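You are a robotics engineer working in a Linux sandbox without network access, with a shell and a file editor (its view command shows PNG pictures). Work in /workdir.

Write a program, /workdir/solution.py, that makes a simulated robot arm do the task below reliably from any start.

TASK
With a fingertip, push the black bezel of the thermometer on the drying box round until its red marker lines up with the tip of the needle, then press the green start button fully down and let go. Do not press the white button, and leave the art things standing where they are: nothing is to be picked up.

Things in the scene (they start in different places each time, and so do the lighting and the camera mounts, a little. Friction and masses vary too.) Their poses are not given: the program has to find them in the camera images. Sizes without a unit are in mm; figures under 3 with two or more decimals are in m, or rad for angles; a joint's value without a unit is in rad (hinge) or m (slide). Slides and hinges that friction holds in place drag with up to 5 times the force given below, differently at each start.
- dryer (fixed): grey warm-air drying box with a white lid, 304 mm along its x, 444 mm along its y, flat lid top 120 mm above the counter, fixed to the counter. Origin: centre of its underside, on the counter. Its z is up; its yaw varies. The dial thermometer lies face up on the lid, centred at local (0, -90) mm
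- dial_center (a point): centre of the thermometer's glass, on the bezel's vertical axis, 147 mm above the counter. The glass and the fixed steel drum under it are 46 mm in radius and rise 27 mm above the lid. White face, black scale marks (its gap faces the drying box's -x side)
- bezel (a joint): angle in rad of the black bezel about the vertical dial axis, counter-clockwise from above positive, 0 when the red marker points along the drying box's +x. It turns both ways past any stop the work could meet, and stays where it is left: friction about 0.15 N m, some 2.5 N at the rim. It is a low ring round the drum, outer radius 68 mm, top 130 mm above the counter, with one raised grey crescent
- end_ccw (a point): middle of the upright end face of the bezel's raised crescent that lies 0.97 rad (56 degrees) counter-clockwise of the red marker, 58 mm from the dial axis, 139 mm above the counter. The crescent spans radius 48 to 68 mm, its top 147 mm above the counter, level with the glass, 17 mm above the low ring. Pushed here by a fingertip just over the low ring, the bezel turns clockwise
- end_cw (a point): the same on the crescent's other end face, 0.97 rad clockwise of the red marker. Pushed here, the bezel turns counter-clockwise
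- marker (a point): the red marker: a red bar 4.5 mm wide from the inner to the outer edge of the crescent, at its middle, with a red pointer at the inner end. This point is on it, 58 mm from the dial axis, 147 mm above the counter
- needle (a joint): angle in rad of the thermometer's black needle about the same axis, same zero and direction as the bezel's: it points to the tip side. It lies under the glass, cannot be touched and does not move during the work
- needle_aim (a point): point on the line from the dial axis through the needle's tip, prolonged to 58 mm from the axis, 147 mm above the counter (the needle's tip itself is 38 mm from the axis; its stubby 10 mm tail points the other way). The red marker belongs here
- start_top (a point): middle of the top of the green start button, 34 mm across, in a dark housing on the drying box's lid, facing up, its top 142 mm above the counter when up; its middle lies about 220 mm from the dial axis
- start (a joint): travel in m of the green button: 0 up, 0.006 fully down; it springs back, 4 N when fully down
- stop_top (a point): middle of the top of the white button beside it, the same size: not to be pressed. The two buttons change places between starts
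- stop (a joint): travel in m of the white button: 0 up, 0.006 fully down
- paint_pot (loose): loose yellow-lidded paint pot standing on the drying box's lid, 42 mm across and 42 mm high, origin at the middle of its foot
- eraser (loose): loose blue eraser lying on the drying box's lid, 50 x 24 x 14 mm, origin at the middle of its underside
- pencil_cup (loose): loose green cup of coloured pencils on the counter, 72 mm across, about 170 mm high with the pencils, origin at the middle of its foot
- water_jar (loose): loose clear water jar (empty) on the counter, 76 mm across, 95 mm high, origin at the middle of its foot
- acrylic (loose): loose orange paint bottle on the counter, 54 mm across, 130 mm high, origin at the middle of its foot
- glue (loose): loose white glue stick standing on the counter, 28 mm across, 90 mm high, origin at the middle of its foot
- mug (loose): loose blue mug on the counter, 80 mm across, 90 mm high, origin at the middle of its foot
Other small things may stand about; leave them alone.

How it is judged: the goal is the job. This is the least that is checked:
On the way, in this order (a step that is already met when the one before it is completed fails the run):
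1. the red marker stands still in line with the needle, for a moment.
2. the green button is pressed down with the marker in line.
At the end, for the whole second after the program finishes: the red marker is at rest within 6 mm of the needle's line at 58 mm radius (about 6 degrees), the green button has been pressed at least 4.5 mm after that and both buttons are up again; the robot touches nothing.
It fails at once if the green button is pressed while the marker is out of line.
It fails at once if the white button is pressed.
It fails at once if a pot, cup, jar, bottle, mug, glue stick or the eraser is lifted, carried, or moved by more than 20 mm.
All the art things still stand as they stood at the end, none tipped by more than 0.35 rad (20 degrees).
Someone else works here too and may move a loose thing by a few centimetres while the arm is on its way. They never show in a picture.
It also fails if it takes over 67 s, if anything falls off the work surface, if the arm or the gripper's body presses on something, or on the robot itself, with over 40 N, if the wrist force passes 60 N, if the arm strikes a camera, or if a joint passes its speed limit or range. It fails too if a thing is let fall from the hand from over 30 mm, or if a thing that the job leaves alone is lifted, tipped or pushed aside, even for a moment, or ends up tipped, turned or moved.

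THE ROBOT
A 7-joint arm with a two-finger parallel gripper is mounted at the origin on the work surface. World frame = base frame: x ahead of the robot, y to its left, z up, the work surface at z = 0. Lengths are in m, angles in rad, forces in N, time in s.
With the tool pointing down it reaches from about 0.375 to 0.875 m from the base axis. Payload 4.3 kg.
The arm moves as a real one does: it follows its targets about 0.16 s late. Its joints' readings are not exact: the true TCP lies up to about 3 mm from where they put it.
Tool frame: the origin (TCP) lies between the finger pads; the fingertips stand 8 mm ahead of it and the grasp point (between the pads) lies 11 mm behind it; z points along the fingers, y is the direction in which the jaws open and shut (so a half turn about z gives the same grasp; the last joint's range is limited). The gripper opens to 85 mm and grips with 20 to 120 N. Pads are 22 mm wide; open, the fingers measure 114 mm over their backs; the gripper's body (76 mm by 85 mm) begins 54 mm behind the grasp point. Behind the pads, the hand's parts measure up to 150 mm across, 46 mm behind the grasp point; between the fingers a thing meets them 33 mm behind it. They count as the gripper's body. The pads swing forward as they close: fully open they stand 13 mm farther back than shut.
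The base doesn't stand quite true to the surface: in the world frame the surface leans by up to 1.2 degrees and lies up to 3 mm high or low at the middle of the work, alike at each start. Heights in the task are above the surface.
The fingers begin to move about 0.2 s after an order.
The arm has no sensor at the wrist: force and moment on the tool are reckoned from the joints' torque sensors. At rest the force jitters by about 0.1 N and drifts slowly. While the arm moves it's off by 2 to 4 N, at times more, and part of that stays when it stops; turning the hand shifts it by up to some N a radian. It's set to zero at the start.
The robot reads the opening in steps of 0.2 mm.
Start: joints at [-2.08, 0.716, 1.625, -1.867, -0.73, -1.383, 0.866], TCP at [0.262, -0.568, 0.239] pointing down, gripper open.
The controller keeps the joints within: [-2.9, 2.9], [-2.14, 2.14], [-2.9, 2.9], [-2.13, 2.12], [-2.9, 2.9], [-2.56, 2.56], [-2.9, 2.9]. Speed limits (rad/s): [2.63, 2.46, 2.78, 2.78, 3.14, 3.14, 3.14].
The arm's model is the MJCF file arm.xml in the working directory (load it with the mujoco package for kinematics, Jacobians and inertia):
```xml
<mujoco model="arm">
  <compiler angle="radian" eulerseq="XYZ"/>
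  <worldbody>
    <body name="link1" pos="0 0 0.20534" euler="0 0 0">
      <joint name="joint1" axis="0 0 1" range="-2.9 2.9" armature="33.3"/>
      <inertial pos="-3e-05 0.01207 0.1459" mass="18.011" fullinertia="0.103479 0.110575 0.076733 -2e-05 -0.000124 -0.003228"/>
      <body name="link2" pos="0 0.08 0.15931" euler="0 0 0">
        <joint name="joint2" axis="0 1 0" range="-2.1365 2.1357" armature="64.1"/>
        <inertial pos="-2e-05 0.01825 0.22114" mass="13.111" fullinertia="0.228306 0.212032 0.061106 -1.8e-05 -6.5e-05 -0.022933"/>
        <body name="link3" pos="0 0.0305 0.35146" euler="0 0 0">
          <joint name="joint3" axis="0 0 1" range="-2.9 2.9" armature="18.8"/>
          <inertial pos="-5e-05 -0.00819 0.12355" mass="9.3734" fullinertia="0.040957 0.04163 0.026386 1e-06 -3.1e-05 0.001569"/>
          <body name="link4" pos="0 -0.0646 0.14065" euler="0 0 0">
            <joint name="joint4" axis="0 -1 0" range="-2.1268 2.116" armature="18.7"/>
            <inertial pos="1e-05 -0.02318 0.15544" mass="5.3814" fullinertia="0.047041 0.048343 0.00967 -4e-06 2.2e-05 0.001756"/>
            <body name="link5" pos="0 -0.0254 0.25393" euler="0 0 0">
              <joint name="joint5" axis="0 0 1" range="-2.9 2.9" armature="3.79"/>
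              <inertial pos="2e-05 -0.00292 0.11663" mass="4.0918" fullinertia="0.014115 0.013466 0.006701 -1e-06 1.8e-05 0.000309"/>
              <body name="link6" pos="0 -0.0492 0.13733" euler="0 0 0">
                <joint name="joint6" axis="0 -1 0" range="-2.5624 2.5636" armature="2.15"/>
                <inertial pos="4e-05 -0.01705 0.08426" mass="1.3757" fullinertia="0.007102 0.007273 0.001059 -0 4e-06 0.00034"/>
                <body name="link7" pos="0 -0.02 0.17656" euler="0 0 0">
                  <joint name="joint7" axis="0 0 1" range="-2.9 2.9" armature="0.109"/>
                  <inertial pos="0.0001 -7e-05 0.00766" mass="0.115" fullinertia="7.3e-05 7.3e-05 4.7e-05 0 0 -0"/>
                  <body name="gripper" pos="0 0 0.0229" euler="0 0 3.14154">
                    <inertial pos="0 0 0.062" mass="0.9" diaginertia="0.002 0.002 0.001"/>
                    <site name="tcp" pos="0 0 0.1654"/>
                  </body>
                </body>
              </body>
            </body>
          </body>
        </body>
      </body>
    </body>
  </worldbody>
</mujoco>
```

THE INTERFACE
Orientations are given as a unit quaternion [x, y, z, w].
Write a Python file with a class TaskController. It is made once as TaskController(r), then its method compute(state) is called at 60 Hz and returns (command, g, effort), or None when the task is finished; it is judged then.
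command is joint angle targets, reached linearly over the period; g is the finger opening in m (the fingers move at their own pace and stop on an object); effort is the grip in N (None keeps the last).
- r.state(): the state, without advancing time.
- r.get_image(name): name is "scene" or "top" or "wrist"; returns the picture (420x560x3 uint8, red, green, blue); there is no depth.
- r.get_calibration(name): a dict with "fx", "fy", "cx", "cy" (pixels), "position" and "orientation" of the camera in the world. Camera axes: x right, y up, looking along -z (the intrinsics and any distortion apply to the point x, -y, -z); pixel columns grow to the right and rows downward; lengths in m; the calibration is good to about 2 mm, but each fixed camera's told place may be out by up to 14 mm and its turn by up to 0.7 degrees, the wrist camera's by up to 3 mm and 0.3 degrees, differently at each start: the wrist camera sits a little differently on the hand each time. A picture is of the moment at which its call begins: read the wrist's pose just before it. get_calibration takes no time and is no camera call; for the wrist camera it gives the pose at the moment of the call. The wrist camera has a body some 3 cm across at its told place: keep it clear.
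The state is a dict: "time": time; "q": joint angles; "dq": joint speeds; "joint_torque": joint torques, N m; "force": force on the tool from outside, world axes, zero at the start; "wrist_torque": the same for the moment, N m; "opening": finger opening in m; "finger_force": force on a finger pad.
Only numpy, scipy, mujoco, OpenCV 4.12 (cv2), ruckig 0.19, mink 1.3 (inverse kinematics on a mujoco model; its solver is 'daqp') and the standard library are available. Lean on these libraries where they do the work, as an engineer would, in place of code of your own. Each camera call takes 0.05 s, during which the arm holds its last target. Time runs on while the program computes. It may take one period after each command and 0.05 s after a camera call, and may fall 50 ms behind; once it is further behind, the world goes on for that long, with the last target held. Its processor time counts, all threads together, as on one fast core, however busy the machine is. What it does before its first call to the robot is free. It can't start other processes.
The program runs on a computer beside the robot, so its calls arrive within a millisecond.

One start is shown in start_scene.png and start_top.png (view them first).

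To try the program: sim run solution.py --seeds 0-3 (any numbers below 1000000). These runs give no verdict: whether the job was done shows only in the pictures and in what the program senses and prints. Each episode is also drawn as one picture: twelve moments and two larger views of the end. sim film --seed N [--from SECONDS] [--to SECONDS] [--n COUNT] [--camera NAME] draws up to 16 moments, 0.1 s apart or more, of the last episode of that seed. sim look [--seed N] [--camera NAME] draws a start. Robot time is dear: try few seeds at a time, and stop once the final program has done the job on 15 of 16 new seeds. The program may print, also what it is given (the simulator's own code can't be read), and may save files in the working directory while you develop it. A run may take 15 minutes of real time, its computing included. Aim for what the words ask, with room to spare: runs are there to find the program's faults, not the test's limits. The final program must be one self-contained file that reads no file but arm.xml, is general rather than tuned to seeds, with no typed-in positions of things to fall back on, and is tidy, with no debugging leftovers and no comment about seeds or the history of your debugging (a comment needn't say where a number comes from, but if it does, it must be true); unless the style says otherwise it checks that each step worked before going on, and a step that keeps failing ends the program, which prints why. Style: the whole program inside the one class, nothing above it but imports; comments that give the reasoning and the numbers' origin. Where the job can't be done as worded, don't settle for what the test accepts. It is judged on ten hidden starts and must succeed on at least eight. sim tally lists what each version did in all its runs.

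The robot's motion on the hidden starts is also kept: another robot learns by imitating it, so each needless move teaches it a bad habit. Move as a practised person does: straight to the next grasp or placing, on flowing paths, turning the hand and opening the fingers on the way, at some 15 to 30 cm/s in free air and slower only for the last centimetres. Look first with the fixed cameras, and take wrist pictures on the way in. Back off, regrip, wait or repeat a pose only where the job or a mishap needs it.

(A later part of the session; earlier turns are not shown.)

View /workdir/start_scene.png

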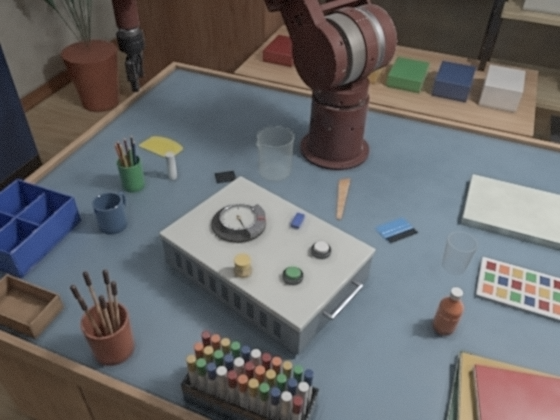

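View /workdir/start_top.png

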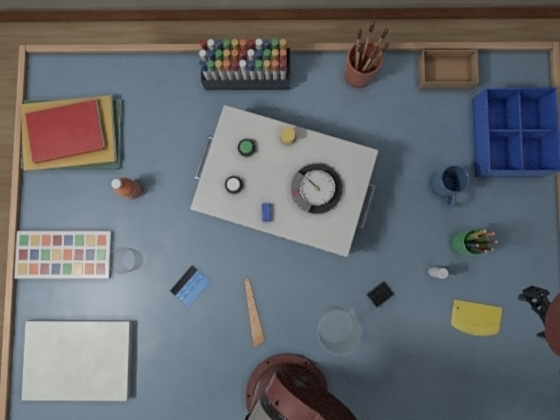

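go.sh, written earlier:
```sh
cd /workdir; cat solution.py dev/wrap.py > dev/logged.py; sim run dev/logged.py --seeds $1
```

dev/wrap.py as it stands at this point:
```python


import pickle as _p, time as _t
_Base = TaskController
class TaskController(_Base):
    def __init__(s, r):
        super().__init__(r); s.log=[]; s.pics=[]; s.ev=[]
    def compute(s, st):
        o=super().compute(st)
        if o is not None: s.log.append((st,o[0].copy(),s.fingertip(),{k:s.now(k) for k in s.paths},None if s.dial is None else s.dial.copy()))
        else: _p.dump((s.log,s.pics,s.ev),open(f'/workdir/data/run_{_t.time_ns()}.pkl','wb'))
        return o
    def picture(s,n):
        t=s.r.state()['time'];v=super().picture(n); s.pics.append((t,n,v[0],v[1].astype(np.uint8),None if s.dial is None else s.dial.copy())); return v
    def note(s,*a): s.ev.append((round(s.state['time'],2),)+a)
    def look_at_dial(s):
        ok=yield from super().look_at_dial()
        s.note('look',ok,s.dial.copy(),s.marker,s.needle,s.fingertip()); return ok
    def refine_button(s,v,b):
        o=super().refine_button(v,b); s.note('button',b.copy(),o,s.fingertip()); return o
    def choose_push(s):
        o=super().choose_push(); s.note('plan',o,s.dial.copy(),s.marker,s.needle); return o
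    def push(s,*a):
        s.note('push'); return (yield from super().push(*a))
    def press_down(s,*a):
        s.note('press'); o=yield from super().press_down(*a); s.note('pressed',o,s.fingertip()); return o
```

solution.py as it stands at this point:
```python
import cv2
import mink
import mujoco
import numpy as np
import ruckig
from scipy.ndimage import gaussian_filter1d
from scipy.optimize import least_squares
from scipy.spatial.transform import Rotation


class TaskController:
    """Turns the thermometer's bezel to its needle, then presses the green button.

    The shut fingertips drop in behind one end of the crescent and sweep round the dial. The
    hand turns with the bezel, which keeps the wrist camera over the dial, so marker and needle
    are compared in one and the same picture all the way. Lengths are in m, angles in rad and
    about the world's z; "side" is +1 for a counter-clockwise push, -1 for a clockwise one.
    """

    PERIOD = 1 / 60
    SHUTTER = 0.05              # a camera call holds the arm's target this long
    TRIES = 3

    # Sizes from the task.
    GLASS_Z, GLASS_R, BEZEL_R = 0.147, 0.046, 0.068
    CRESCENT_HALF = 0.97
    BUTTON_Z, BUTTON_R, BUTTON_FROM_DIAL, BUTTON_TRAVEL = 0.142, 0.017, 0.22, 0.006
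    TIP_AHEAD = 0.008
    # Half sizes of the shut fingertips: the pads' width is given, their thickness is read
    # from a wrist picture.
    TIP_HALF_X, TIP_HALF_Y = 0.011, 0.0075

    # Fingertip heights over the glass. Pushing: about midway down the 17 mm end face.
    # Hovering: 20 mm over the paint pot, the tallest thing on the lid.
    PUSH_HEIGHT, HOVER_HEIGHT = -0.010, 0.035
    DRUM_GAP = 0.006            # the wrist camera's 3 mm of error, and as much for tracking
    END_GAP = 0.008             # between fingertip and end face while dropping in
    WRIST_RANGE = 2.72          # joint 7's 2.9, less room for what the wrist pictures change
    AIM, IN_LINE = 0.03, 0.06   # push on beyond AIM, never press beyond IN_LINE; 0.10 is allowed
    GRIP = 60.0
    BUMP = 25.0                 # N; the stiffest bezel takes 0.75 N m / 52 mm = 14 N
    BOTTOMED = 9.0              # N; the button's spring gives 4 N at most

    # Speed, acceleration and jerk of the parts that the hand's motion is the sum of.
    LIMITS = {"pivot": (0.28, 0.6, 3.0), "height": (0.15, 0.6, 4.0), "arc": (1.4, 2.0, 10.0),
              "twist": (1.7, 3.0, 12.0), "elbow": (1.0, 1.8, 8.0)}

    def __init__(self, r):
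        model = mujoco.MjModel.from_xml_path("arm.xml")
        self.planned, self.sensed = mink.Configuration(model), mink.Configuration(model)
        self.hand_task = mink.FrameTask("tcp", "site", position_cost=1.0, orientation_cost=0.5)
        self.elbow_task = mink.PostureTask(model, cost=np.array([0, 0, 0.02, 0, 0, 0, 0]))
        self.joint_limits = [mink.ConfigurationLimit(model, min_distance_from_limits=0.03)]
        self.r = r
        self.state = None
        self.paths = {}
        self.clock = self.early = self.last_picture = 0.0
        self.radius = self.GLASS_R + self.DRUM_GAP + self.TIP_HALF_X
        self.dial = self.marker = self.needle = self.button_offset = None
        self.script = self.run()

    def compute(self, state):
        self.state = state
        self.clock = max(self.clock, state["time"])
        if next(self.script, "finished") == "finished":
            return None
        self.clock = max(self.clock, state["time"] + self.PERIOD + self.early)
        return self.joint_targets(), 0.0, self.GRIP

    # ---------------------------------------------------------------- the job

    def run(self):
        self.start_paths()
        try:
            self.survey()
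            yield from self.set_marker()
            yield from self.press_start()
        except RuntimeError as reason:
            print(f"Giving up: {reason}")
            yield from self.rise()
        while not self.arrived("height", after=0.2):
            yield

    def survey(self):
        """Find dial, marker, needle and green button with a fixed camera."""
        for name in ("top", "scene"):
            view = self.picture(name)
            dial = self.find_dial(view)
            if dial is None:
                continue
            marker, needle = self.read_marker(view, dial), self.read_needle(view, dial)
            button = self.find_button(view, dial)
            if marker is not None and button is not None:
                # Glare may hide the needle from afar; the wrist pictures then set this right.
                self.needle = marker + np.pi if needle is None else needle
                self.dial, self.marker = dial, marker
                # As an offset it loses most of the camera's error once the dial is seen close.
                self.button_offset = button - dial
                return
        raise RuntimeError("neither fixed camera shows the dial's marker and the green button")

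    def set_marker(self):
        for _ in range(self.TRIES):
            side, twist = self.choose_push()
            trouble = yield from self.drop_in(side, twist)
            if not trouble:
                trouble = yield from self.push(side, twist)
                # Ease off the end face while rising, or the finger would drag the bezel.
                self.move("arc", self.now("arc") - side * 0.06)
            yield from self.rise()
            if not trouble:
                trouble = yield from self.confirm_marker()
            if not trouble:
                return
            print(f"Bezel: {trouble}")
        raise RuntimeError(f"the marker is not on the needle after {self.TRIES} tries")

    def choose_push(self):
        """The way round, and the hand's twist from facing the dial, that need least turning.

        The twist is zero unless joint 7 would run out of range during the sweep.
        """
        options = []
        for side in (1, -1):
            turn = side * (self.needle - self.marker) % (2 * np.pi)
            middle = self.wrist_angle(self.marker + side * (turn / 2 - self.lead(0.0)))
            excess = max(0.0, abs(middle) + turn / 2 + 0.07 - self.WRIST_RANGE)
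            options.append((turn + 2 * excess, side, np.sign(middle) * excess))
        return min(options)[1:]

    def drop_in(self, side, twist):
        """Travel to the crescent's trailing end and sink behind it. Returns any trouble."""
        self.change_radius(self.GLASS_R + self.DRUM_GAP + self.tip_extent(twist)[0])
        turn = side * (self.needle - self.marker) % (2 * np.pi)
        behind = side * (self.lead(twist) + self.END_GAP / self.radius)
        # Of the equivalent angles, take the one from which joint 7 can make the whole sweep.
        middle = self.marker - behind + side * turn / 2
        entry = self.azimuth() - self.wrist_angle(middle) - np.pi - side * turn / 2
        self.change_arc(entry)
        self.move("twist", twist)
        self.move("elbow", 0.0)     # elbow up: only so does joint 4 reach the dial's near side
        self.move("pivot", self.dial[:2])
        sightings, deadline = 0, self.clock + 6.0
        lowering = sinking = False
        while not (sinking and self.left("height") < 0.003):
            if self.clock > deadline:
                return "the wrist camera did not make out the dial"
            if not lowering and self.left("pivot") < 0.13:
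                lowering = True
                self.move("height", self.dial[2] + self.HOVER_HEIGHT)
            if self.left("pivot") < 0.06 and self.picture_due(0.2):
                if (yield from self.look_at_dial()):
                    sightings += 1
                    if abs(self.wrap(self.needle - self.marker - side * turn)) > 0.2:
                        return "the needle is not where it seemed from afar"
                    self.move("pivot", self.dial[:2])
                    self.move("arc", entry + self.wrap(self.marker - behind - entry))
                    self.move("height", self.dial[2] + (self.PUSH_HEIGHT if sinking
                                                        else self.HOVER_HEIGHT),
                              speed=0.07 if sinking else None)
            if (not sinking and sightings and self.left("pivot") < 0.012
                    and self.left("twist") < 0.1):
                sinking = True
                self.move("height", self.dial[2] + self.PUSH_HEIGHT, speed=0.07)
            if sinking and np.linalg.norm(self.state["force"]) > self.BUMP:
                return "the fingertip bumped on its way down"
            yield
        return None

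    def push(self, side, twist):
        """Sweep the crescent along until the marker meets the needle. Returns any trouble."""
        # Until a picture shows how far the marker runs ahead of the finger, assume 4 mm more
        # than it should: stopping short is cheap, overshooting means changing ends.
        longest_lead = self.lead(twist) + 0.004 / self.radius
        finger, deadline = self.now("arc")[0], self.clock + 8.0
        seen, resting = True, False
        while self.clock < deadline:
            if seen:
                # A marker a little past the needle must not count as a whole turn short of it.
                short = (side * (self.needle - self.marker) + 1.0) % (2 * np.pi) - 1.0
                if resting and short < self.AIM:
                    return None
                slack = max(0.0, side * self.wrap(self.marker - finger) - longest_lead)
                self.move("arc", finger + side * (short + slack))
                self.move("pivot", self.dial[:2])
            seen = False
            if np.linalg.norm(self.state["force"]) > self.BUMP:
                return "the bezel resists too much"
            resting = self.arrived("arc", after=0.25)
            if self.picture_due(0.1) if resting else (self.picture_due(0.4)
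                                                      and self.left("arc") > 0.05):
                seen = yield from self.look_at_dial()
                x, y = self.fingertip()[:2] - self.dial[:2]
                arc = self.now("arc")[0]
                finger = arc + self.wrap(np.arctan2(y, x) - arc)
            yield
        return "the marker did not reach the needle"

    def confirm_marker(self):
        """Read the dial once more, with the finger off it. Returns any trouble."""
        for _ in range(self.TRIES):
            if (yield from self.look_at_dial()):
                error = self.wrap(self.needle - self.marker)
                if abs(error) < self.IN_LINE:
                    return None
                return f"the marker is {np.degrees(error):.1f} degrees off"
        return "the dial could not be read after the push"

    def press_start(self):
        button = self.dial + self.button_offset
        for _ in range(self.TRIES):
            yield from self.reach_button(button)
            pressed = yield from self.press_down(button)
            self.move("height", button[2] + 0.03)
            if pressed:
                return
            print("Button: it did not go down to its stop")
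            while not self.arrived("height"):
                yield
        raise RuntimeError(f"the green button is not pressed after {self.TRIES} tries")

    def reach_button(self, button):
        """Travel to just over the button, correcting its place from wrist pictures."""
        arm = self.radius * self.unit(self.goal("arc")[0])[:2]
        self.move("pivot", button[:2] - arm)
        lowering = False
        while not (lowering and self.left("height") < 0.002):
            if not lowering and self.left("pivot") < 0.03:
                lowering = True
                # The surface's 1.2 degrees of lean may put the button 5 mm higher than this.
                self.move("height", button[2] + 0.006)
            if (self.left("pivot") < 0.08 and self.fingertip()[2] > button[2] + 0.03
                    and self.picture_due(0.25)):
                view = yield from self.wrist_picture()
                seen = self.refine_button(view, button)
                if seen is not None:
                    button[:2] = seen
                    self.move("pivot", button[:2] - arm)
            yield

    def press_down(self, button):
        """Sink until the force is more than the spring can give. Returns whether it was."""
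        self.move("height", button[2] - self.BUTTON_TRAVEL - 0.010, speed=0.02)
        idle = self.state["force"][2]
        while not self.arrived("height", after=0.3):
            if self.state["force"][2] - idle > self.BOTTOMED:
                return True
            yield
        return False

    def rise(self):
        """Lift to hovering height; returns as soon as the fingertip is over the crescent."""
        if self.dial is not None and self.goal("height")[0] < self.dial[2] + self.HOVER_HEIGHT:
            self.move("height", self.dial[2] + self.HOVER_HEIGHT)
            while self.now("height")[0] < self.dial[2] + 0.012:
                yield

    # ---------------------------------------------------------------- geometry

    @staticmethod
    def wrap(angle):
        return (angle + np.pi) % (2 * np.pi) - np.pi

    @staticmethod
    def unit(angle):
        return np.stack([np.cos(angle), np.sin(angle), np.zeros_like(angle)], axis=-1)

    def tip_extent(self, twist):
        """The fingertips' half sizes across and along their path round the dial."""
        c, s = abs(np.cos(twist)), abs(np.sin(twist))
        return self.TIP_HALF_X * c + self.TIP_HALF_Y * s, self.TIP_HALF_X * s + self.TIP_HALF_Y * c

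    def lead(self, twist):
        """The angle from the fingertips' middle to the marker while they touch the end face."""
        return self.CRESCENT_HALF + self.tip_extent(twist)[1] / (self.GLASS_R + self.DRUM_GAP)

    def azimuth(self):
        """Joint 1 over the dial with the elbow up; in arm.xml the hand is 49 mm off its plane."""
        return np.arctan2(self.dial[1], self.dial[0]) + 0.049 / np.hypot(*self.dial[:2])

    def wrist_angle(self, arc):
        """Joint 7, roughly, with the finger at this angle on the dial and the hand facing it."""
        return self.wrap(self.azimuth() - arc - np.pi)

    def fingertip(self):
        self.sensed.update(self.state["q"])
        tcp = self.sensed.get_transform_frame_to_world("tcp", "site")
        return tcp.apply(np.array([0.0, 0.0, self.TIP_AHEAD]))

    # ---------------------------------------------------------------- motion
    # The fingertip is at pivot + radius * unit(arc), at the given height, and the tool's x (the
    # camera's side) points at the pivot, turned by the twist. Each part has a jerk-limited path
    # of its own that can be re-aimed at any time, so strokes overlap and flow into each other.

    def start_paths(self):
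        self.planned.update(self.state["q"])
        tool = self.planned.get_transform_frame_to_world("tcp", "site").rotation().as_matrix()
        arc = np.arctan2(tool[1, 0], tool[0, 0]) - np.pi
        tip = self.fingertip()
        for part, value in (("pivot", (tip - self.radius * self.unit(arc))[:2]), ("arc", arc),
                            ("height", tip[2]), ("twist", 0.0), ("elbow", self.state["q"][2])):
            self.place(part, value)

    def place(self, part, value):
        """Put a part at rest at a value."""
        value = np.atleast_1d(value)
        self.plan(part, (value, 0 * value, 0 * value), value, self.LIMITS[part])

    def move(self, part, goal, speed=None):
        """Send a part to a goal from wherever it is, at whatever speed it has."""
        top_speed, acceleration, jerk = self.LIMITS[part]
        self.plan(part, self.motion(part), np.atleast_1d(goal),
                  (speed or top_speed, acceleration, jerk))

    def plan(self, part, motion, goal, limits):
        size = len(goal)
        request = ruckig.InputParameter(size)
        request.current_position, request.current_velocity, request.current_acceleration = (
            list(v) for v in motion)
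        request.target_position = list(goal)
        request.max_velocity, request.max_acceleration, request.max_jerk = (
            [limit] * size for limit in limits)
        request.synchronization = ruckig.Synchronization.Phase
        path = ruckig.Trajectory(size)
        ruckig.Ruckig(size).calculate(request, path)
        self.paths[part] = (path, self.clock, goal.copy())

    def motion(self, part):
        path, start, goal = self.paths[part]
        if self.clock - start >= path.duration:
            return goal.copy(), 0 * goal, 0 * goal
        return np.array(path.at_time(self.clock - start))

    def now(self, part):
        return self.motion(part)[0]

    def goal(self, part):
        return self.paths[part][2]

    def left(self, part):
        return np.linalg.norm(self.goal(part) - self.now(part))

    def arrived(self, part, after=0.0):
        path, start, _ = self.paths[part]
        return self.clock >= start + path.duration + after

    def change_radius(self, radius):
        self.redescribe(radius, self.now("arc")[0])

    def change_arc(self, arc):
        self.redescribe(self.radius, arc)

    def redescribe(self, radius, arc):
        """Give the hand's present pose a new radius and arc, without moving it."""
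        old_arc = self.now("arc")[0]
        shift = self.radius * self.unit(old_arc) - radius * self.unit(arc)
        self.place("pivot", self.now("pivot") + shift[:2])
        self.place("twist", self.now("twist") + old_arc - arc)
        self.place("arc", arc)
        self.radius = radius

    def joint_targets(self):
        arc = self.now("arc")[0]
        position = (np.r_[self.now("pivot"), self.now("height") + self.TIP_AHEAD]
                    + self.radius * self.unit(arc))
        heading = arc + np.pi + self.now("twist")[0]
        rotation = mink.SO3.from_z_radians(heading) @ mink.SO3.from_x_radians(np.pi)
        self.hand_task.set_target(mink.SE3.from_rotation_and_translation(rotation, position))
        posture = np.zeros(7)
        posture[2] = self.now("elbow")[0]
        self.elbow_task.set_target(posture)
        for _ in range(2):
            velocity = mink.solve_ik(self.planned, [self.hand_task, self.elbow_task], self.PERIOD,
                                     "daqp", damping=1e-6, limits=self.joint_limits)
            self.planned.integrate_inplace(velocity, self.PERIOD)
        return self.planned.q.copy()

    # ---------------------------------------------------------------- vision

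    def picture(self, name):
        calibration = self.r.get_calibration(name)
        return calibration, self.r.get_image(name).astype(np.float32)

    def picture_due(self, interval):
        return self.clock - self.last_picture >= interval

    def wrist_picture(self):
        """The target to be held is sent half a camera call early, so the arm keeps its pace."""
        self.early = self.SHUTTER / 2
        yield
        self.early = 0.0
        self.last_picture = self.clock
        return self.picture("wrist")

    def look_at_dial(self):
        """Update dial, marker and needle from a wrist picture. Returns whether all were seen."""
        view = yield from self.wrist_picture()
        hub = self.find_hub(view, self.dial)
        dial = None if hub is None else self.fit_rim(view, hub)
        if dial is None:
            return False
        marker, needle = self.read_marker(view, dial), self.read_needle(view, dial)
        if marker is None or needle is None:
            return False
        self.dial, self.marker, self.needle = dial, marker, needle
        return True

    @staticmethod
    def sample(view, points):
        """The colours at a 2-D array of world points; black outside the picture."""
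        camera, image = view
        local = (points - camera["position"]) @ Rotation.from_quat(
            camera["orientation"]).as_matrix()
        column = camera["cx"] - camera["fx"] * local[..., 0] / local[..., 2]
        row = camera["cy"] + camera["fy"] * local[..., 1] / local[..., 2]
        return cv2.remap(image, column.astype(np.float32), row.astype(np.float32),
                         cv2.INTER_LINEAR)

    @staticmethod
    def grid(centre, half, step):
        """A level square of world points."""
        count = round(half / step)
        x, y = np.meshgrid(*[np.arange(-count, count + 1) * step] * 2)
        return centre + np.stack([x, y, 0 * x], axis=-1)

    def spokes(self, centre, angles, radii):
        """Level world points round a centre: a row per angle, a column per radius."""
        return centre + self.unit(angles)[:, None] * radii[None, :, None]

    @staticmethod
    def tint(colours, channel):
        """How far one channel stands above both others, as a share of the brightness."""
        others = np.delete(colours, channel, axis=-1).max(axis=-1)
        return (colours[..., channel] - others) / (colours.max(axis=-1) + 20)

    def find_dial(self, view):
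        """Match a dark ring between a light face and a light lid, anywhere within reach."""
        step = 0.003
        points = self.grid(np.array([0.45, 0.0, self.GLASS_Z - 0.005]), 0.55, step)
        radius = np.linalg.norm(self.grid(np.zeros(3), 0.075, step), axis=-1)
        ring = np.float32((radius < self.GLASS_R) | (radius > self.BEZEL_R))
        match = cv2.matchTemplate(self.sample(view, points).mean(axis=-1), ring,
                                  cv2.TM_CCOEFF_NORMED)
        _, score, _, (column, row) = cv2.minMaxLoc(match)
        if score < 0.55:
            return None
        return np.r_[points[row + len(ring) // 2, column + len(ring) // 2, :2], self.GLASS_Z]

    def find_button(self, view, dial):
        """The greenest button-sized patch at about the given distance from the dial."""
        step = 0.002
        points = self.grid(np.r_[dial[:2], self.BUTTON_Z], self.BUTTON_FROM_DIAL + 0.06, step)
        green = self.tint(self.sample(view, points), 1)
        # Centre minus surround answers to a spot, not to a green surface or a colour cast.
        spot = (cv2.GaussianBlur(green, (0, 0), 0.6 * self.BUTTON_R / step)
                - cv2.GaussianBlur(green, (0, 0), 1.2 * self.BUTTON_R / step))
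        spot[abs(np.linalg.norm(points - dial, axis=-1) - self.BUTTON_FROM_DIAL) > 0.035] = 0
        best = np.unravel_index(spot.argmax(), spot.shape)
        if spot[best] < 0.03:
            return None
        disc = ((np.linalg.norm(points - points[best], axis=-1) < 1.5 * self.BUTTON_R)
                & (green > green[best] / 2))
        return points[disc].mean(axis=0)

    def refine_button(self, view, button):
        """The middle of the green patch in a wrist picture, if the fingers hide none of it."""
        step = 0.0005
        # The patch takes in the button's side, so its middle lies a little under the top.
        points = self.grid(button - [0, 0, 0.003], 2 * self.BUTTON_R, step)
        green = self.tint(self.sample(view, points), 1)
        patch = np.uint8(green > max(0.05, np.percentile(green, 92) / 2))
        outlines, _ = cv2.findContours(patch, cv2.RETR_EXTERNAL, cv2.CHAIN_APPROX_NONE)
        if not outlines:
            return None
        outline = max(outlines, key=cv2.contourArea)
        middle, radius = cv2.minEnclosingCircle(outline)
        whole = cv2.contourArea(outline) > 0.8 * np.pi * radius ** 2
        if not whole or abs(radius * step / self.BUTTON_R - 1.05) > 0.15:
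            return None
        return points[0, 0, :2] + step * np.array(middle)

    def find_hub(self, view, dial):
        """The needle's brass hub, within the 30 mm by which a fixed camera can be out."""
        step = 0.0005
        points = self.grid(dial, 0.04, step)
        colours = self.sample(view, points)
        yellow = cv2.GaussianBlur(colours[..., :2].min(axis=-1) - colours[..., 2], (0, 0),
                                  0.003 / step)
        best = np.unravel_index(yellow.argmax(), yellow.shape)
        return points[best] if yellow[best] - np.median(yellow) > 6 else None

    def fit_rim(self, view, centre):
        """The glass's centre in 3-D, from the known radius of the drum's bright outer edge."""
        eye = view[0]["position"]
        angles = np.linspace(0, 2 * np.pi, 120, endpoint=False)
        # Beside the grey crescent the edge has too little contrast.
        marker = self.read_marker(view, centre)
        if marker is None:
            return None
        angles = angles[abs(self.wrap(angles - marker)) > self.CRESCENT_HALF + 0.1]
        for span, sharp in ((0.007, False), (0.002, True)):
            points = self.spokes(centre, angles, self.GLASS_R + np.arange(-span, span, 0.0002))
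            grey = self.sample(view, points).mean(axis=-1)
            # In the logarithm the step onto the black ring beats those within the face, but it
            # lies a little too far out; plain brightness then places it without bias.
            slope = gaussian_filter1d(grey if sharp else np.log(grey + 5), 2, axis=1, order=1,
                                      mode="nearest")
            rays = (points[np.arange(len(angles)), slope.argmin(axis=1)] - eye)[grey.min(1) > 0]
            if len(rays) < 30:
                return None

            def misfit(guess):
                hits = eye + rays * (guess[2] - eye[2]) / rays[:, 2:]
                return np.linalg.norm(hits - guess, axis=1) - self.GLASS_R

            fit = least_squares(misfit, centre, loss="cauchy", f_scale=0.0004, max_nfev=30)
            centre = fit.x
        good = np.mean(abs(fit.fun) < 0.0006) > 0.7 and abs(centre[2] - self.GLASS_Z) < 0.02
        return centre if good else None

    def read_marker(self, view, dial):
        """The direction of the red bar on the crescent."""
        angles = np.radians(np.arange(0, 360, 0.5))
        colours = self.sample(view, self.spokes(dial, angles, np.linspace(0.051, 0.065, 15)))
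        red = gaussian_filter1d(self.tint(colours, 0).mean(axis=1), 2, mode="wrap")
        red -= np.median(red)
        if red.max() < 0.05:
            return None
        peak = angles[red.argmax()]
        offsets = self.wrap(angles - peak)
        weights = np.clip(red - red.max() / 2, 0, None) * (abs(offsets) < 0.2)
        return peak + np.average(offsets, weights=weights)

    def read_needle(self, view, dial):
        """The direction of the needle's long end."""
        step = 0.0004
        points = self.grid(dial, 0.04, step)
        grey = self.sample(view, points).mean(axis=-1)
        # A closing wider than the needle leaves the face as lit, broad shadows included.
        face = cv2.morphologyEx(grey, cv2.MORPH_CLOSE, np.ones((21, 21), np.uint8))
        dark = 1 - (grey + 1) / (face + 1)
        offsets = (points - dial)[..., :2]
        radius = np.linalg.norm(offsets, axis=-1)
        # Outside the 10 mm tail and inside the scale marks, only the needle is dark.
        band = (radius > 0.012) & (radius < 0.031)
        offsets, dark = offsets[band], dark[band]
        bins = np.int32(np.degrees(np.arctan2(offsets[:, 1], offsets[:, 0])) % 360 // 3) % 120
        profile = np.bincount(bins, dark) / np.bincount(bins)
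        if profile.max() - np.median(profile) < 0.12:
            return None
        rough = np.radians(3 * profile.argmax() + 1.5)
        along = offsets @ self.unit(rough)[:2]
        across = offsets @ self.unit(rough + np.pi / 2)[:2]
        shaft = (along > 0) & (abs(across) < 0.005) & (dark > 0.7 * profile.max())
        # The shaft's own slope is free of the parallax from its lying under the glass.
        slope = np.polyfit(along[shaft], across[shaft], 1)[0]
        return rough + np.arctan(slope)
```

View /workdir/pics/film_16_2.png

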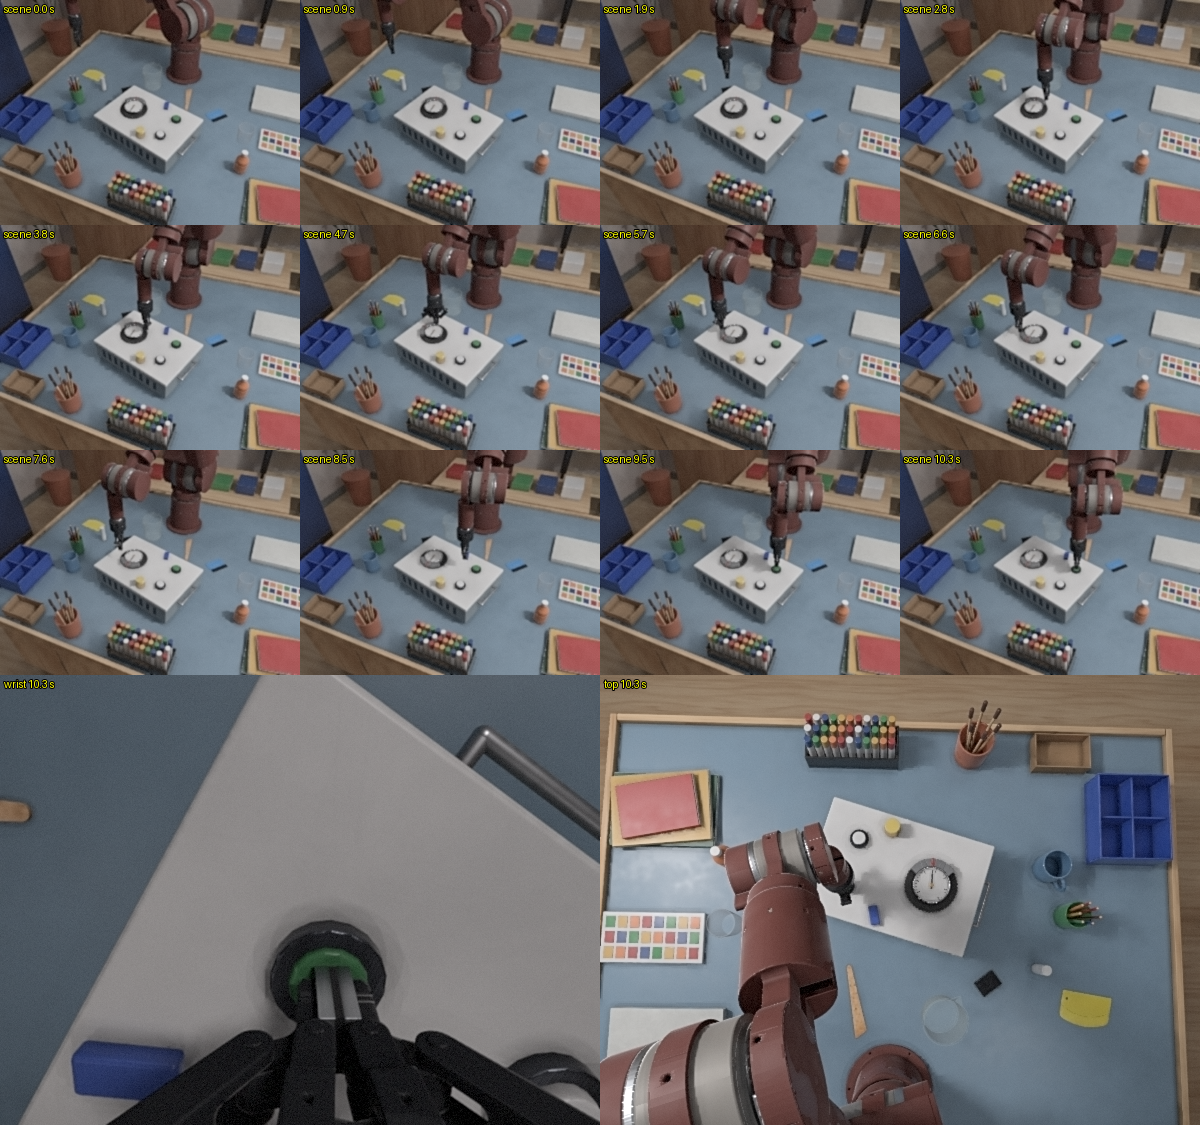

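```bash
cd /workdir; python - <<'E'
s=open('dev/wrap.py').read()
s=s.replace("        else: _p.dump(","        if o is None or (abs(st['force']).max()>35 and not hasattr(s,'hard') and not setattr(s,'hard',1)): _p.dump(")
open('dev/wrap.py','w').write(s)
E
sed -i 's/- 0.010, speed=0.02)/- 0.010, speed=0.005)/' solution.py; bash dev/go.sh 1; rm /tmp/a.png /tmp/b.png; python dev/show.py -1
cat > dev/press.py <<'E'
import numpy as np,pickle,glob,sys
log,pics,ev=pickle.load(open(sorted(glob.glob('data/run*'))[int(sys.argv[1])],'rb'))
t0=[e[0] for e in ev if e[1]=='press'][0]
for st,c,tip,p,d in [l for l in log if l[0]['time']>t0-.3][::int(sys.argv[2])]: print(f"{st['time']:.2f} cmd {(p['height'][0]-d[2])*1000:.2f} tip {(tip[2]-d[2])*1000:.2f}",st['force'].round(1))
E
python dev/press.py -1 4
```

View /tmp/a.png

View /tmp/b.png

```text
seed 1: ran (22.35 s)
  peaks (forces smoothed over 0.04 s; joint_speed as a share of its limit): {'wrist_N': 24.33, 'joint_speed': 0.56}
  printed:
    Bezel: the marker did not reach the needle
seed 1 drawn, picture: /workdir/pics/film_17_1.png
1 run
0.0 plan (1, np.float64(-0.0)) [597.   3. 147.] -172.6 -7.2
2.42 look True [611.2 -15.5 150.4] m -170.9 n -6.6 err 164.4 | r 86.2 h 80.5 lead 1.1
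2.67 look True [611.5 -13.9 149.3] m -170.9 n -7.3 err 163.6 | r 74.4 h 62.7 lead 46.5
2.92 look True [611.5 -13.5 149. ] m -171.0 n -7.2 err 163.8 | r 84.5 h 34.8 lead 63.7
3.17 look True [611.7 -13.4 148.5] m -170.9 n -6.8 err 164.1 | r 73.0 h 37.1 lead 71.9
3.42 look True [611.8 -13.6 148.2] m -170.9 n -6.6 err 164.3 | r 62.4 h 26.0 lead 69.9
3.67 look True [611.7 -13.6 147.7] m -170.9 n -7.2 err 163.7 | r 61.4 h 7.8 lead 72.4
3.73 push
4.12 look True [611.5 -13.6 147.6] m -170.8 n -6.9 err 163.9 | r 62.5 h -10.9 lead 69.4
4.57 look True [611.1 -13.  147.6] m -158.8 n -7.0 err 151.8 | r 64.0 h -11.6 lead 64.6
5.02 look True [609.8 -12.6 147.7] m -123.5 n -7.4 err 116.1 | r 63.6 h -11.8 lead 64.7
5.47 look True [608.5 -12.8 147.5] m -89.4 n -7.4 err 81.9 | r 64.2 h -11.4 lead 64.2
5.92 look True [607.5 -13.7 147.1] m -53.8 n -7.6 err 46.2 | r 62.4 h -11.3 lead 64.5
6.37 look True [607.3 -14.9 147.1] m -19.8 n -7.2 err 12.6 | r 61.0 h -11.2 lead 65.1
7.2 look True [607.3 -15.3 147.1] m -10.9 n -7.6 err 3.3 | r 62.5 h -11.3 lead 64.8
7.75 look True [607.4 -15.3 147.1] m -10.9 n -7.5 err 3.4 | r 62.5 h -11.3 lead 64.8
8.28 look True [607.4 -15.3 147.1] m -10.9 n -7.5 err 3.4 | r 62.5 h -11.3 lead 64.8
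8.65 look True [607.3 -15.3 147.1] m -10.9 n -7.4 err 3.5 | r 62.5 h -11.3 lead 64.8
9.17 look True [607.3 -15.3 147. ] m -10.9 n -7.6 err 3.3 | r 62.5 h -11.3 lead 64.8
9.73 look True [607.3 -15.3 147.1] m -10.9 n -7.4 err 3.5 | r 62.5 h -11.3 lead 64.8
10.3 look True [607.3 -15.3 147. ] m -10.9 n -7.6 err 3.4 | r 62.5 h -11.3 lead 64.8
10.87 look True [607.3 -15.3 147.1] m -10.9 n -7.7 err 3.2 | r 62.5 h -11.3 lead 64.8
11.4 look True [607.4 -15.3 147.1] m -10.9 n -7.5 err 3.4 | r 62.5 h -11.3 lead 64.8
12.1 plan (1, np.float64(-0.0)) [607.4 -15.3 147.1] -10.9 -7.5
12.12 look True [607.3 -15.3 147.2] m -10.9 n -7.4 err 3.5 | r 62.0 h -6.7 lead 66.6
12.37 look True [607.5 -15.2 147.6] m -10.9 n -7.4 err 3.5 | r 62.9 h 26.9 lead 64.1
12.62 look True [607.5 -15.1 147.8] m -10.9 n -7.2 err 3.7 | r 63.2 h 36.1 lead 67.8
12.87 look True [607.4 -15.  147.5] m -10.9 n -7.5 err 3.4 | r 63.6 h 18.4 lead 70.1
13.05 push
13.32 look True [607.3 -15.  147.1] m -11.0 n -7.5 err 3.5 | r 62.8 h -9.9 lead 71.5
14.1 look True [607.4 -15.2 147.1] m -10.9 n -7.5 err 3.4 | r 63.8 h -10.1 lead 64.5
15.0 look True [607.4 -15.3 147.1] m -8.8 n -7.6 err 1.3 | r 63.7 h -9.8 lead 64.2
15.45 look True [607.4 -15.3 147.2] m -8.9 n -7.3 err 1.6 | r 62.9 h -5.2 lead 66.2
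16.48 button [490.5 176.  142.2] None [544.7  71.6 182.6]
16.78 button [490.5 176.  142.2] [490.3 177.6] [505.  146.  182.5]
17.08 button [490.3 177.6 142.2] [489.2 178.6] [492.7 176.9 173.9]
17.18 press
20.17 pressed True [489.3 178.7 135.6]
gaps [1130   33] [17. 67.]
16.88 cmd 26.95 tip 34.84 [-3.1  6.3 -0. ]
16.95 cmd 20.47 tip 33.71 [-3.8  5.8 -0.2]
17.02 cmd 13.56 tip 31.45 [-3.5  5.2  1. ]
17.08 cmd 6.75 tip 26.71 [-2.9  5.5  1. ]
17.20 cmd 1.65 tip 13.41 [-3.   6.9  0.2]
17.27 cmd 1.20 tip 6.26 [-3.2  6.   0.4]
17.33 cmd 1.47 tip 1.35 [-2.8  5.7 -0.6]
17.40 cmd 1.40 tip -0.66 [-2.5  5.7 -0.4]
17.47 cmd 1.06 tip -0.74 [-2.4  5.8  0.1]
17.53 cmd 0.73 tip -0.55 [-2.5  5.7  0. ]
17.60 cmd 0.40 tip -0.19 [-2.5  5.8  0.1]
17.67 cmd 0.06 tip 0.17 [-2.8  5.8 -0.2]
17.73 cmd -0.27 tip 0.38 [-2.7  5.9 -0.3]
17.80 cmd -0.60 tip 0.41 [-3.   6.1 -0.1]
17.87 cmd -0.94 tip 0.34 [-2.7  6.2 -0. ]
17.93 cmd -1.27 tip 0.13 [-2.9  6.3 -0. ]
18.00 cmd -1.60 tip -0.09 [-2.9  6.2  0. ]
18.07 cmd -1.94 tip -0.23 [-3.   6.3 -0. ]
18.13 cmd -2.27 tip -0.28 [-2.9  6.1  0. ]
18.20 cmd -2.60 tip -0.33 [-2.8  6.   0.3]
18.27 cmd -2.94 tip -0.60 [-2.8  5.9  0.2]
18.33 cmd -3.27 tip -1.18 [-2.9  5.7  0.3]
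18.40 cmd -3.60 tip -1.95 [-2.9  5.9  0.5]
18.47 cmd -3.94 tip -2.72 [-3.2  5.7  0.6]
18.53 cmd -4.27 tip -3.37 [-3.2  5.9  0.6]
18.60 cmd -4.60 tip -3.84 [-3.2  5.9  0.4]
18.67 cmd -4.94 tip -4.18 [-2.9  5.8  0.5]
18.73 cmd -5.27 tip -4.46 [-2.9  5.6  0.4]
18.80 cmd -5.60 tip -4.74 [-2.8  5.7  0.4]
18.87 cmd -5.94 tip -5.05 [-2.9  5.6  0.5]
18.93 cmd -6.27 tip -5.38 [-2.8  5.5  1.7]
19.00 cmd -6.60 tip -5.72 [-2.9  5.4  1.8]
19.07 cmd -6.94 tip -6.07 [-2.9  5.2  1.9]
19.13 cmd -7.27 tip -6.41 [-2.9  5.3  2.1]
19.20 cmd -7.60 tip -6.76 [-2.8  5.3  2.3]
19.27 cmd -7.94 tip -7.09 [-2.7  5.3  2.4]
19.33 cmd -8.27 tip -7.43 [-2.5  5.4  2.6]
19.40 cmd -8.60 tip -7.76 [-2.3  5.3  2.6]
19.47 cmd -8.94 tip -8.09 [-2.4  5.2  2.8]
19.53 cmd -9.27 tip -8.43 [-2.3  5.2  2.9]
19.60 cmd -9.60 tip -8.76 [-2.3  5.3  3.2]
19.67 cmd -9.94 tip -9.09 [-2.4  5.5  3.3]
19.73 cmd -10.27 tip -9.43 [-2.5  5.4  3.4]
19.80 cmd -10.60 tip -9.76 [-2.4  5.3  3.5]
19.87 cmd -10.94 tip -10.10 [-2.3  5.3  3.5]
19.93 cmd -11.27 tip -10.43 [-2.3  5.4  3.8]
20.00 cmd -11.60 tip -10.76 [-2.2  5.5  3.9]
20.07 cmd -11.94 tip -11.09 [-2.4  5.4  4. ]
20.13 cmd -12.27 tip -11.42 [-2.2  5.7  5.4]
20.20 cmd -12.52 tip -11.67 [-4.1  5.7 16.4]
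20.27 cmd -11.88 tip -11.80 [-5.5  5.4 22.4]
20.33 cmd -9.19 tip -11.83 [-6.2  5.3 24.4]
20.40 cmd -3.97 tip -11.84 [-6.2  5.2 24.4]
20.47 cmd 2.95 tip -11.66 [-5.2  5.  16. ]
20.53 cmd 10.36 tip -10.19 [0.5 6.1 3. ]
20.60 cmd 17.11 tip -6.46 [-1.8  4.6  0.7]
20.67 cmd 21.99 tip 0.36 [-2.9  3.6 -0.3]
20.73 cmd 24.36 tip 9.32 [-3.7  4.4  0.7]
20.80 cmd 24.98 tip 18.03 [-3.   4.1  1. ]
20.87 cmd 25.00 tip 24.12 [-2.9  4.6 -0.1]
20.93 cmd 25.00 tip 26.60 [-3.   4.8 -0.1]
21.00 cmd 25.00 tip 26.71 [-2.9  4.9 -0.5]
```

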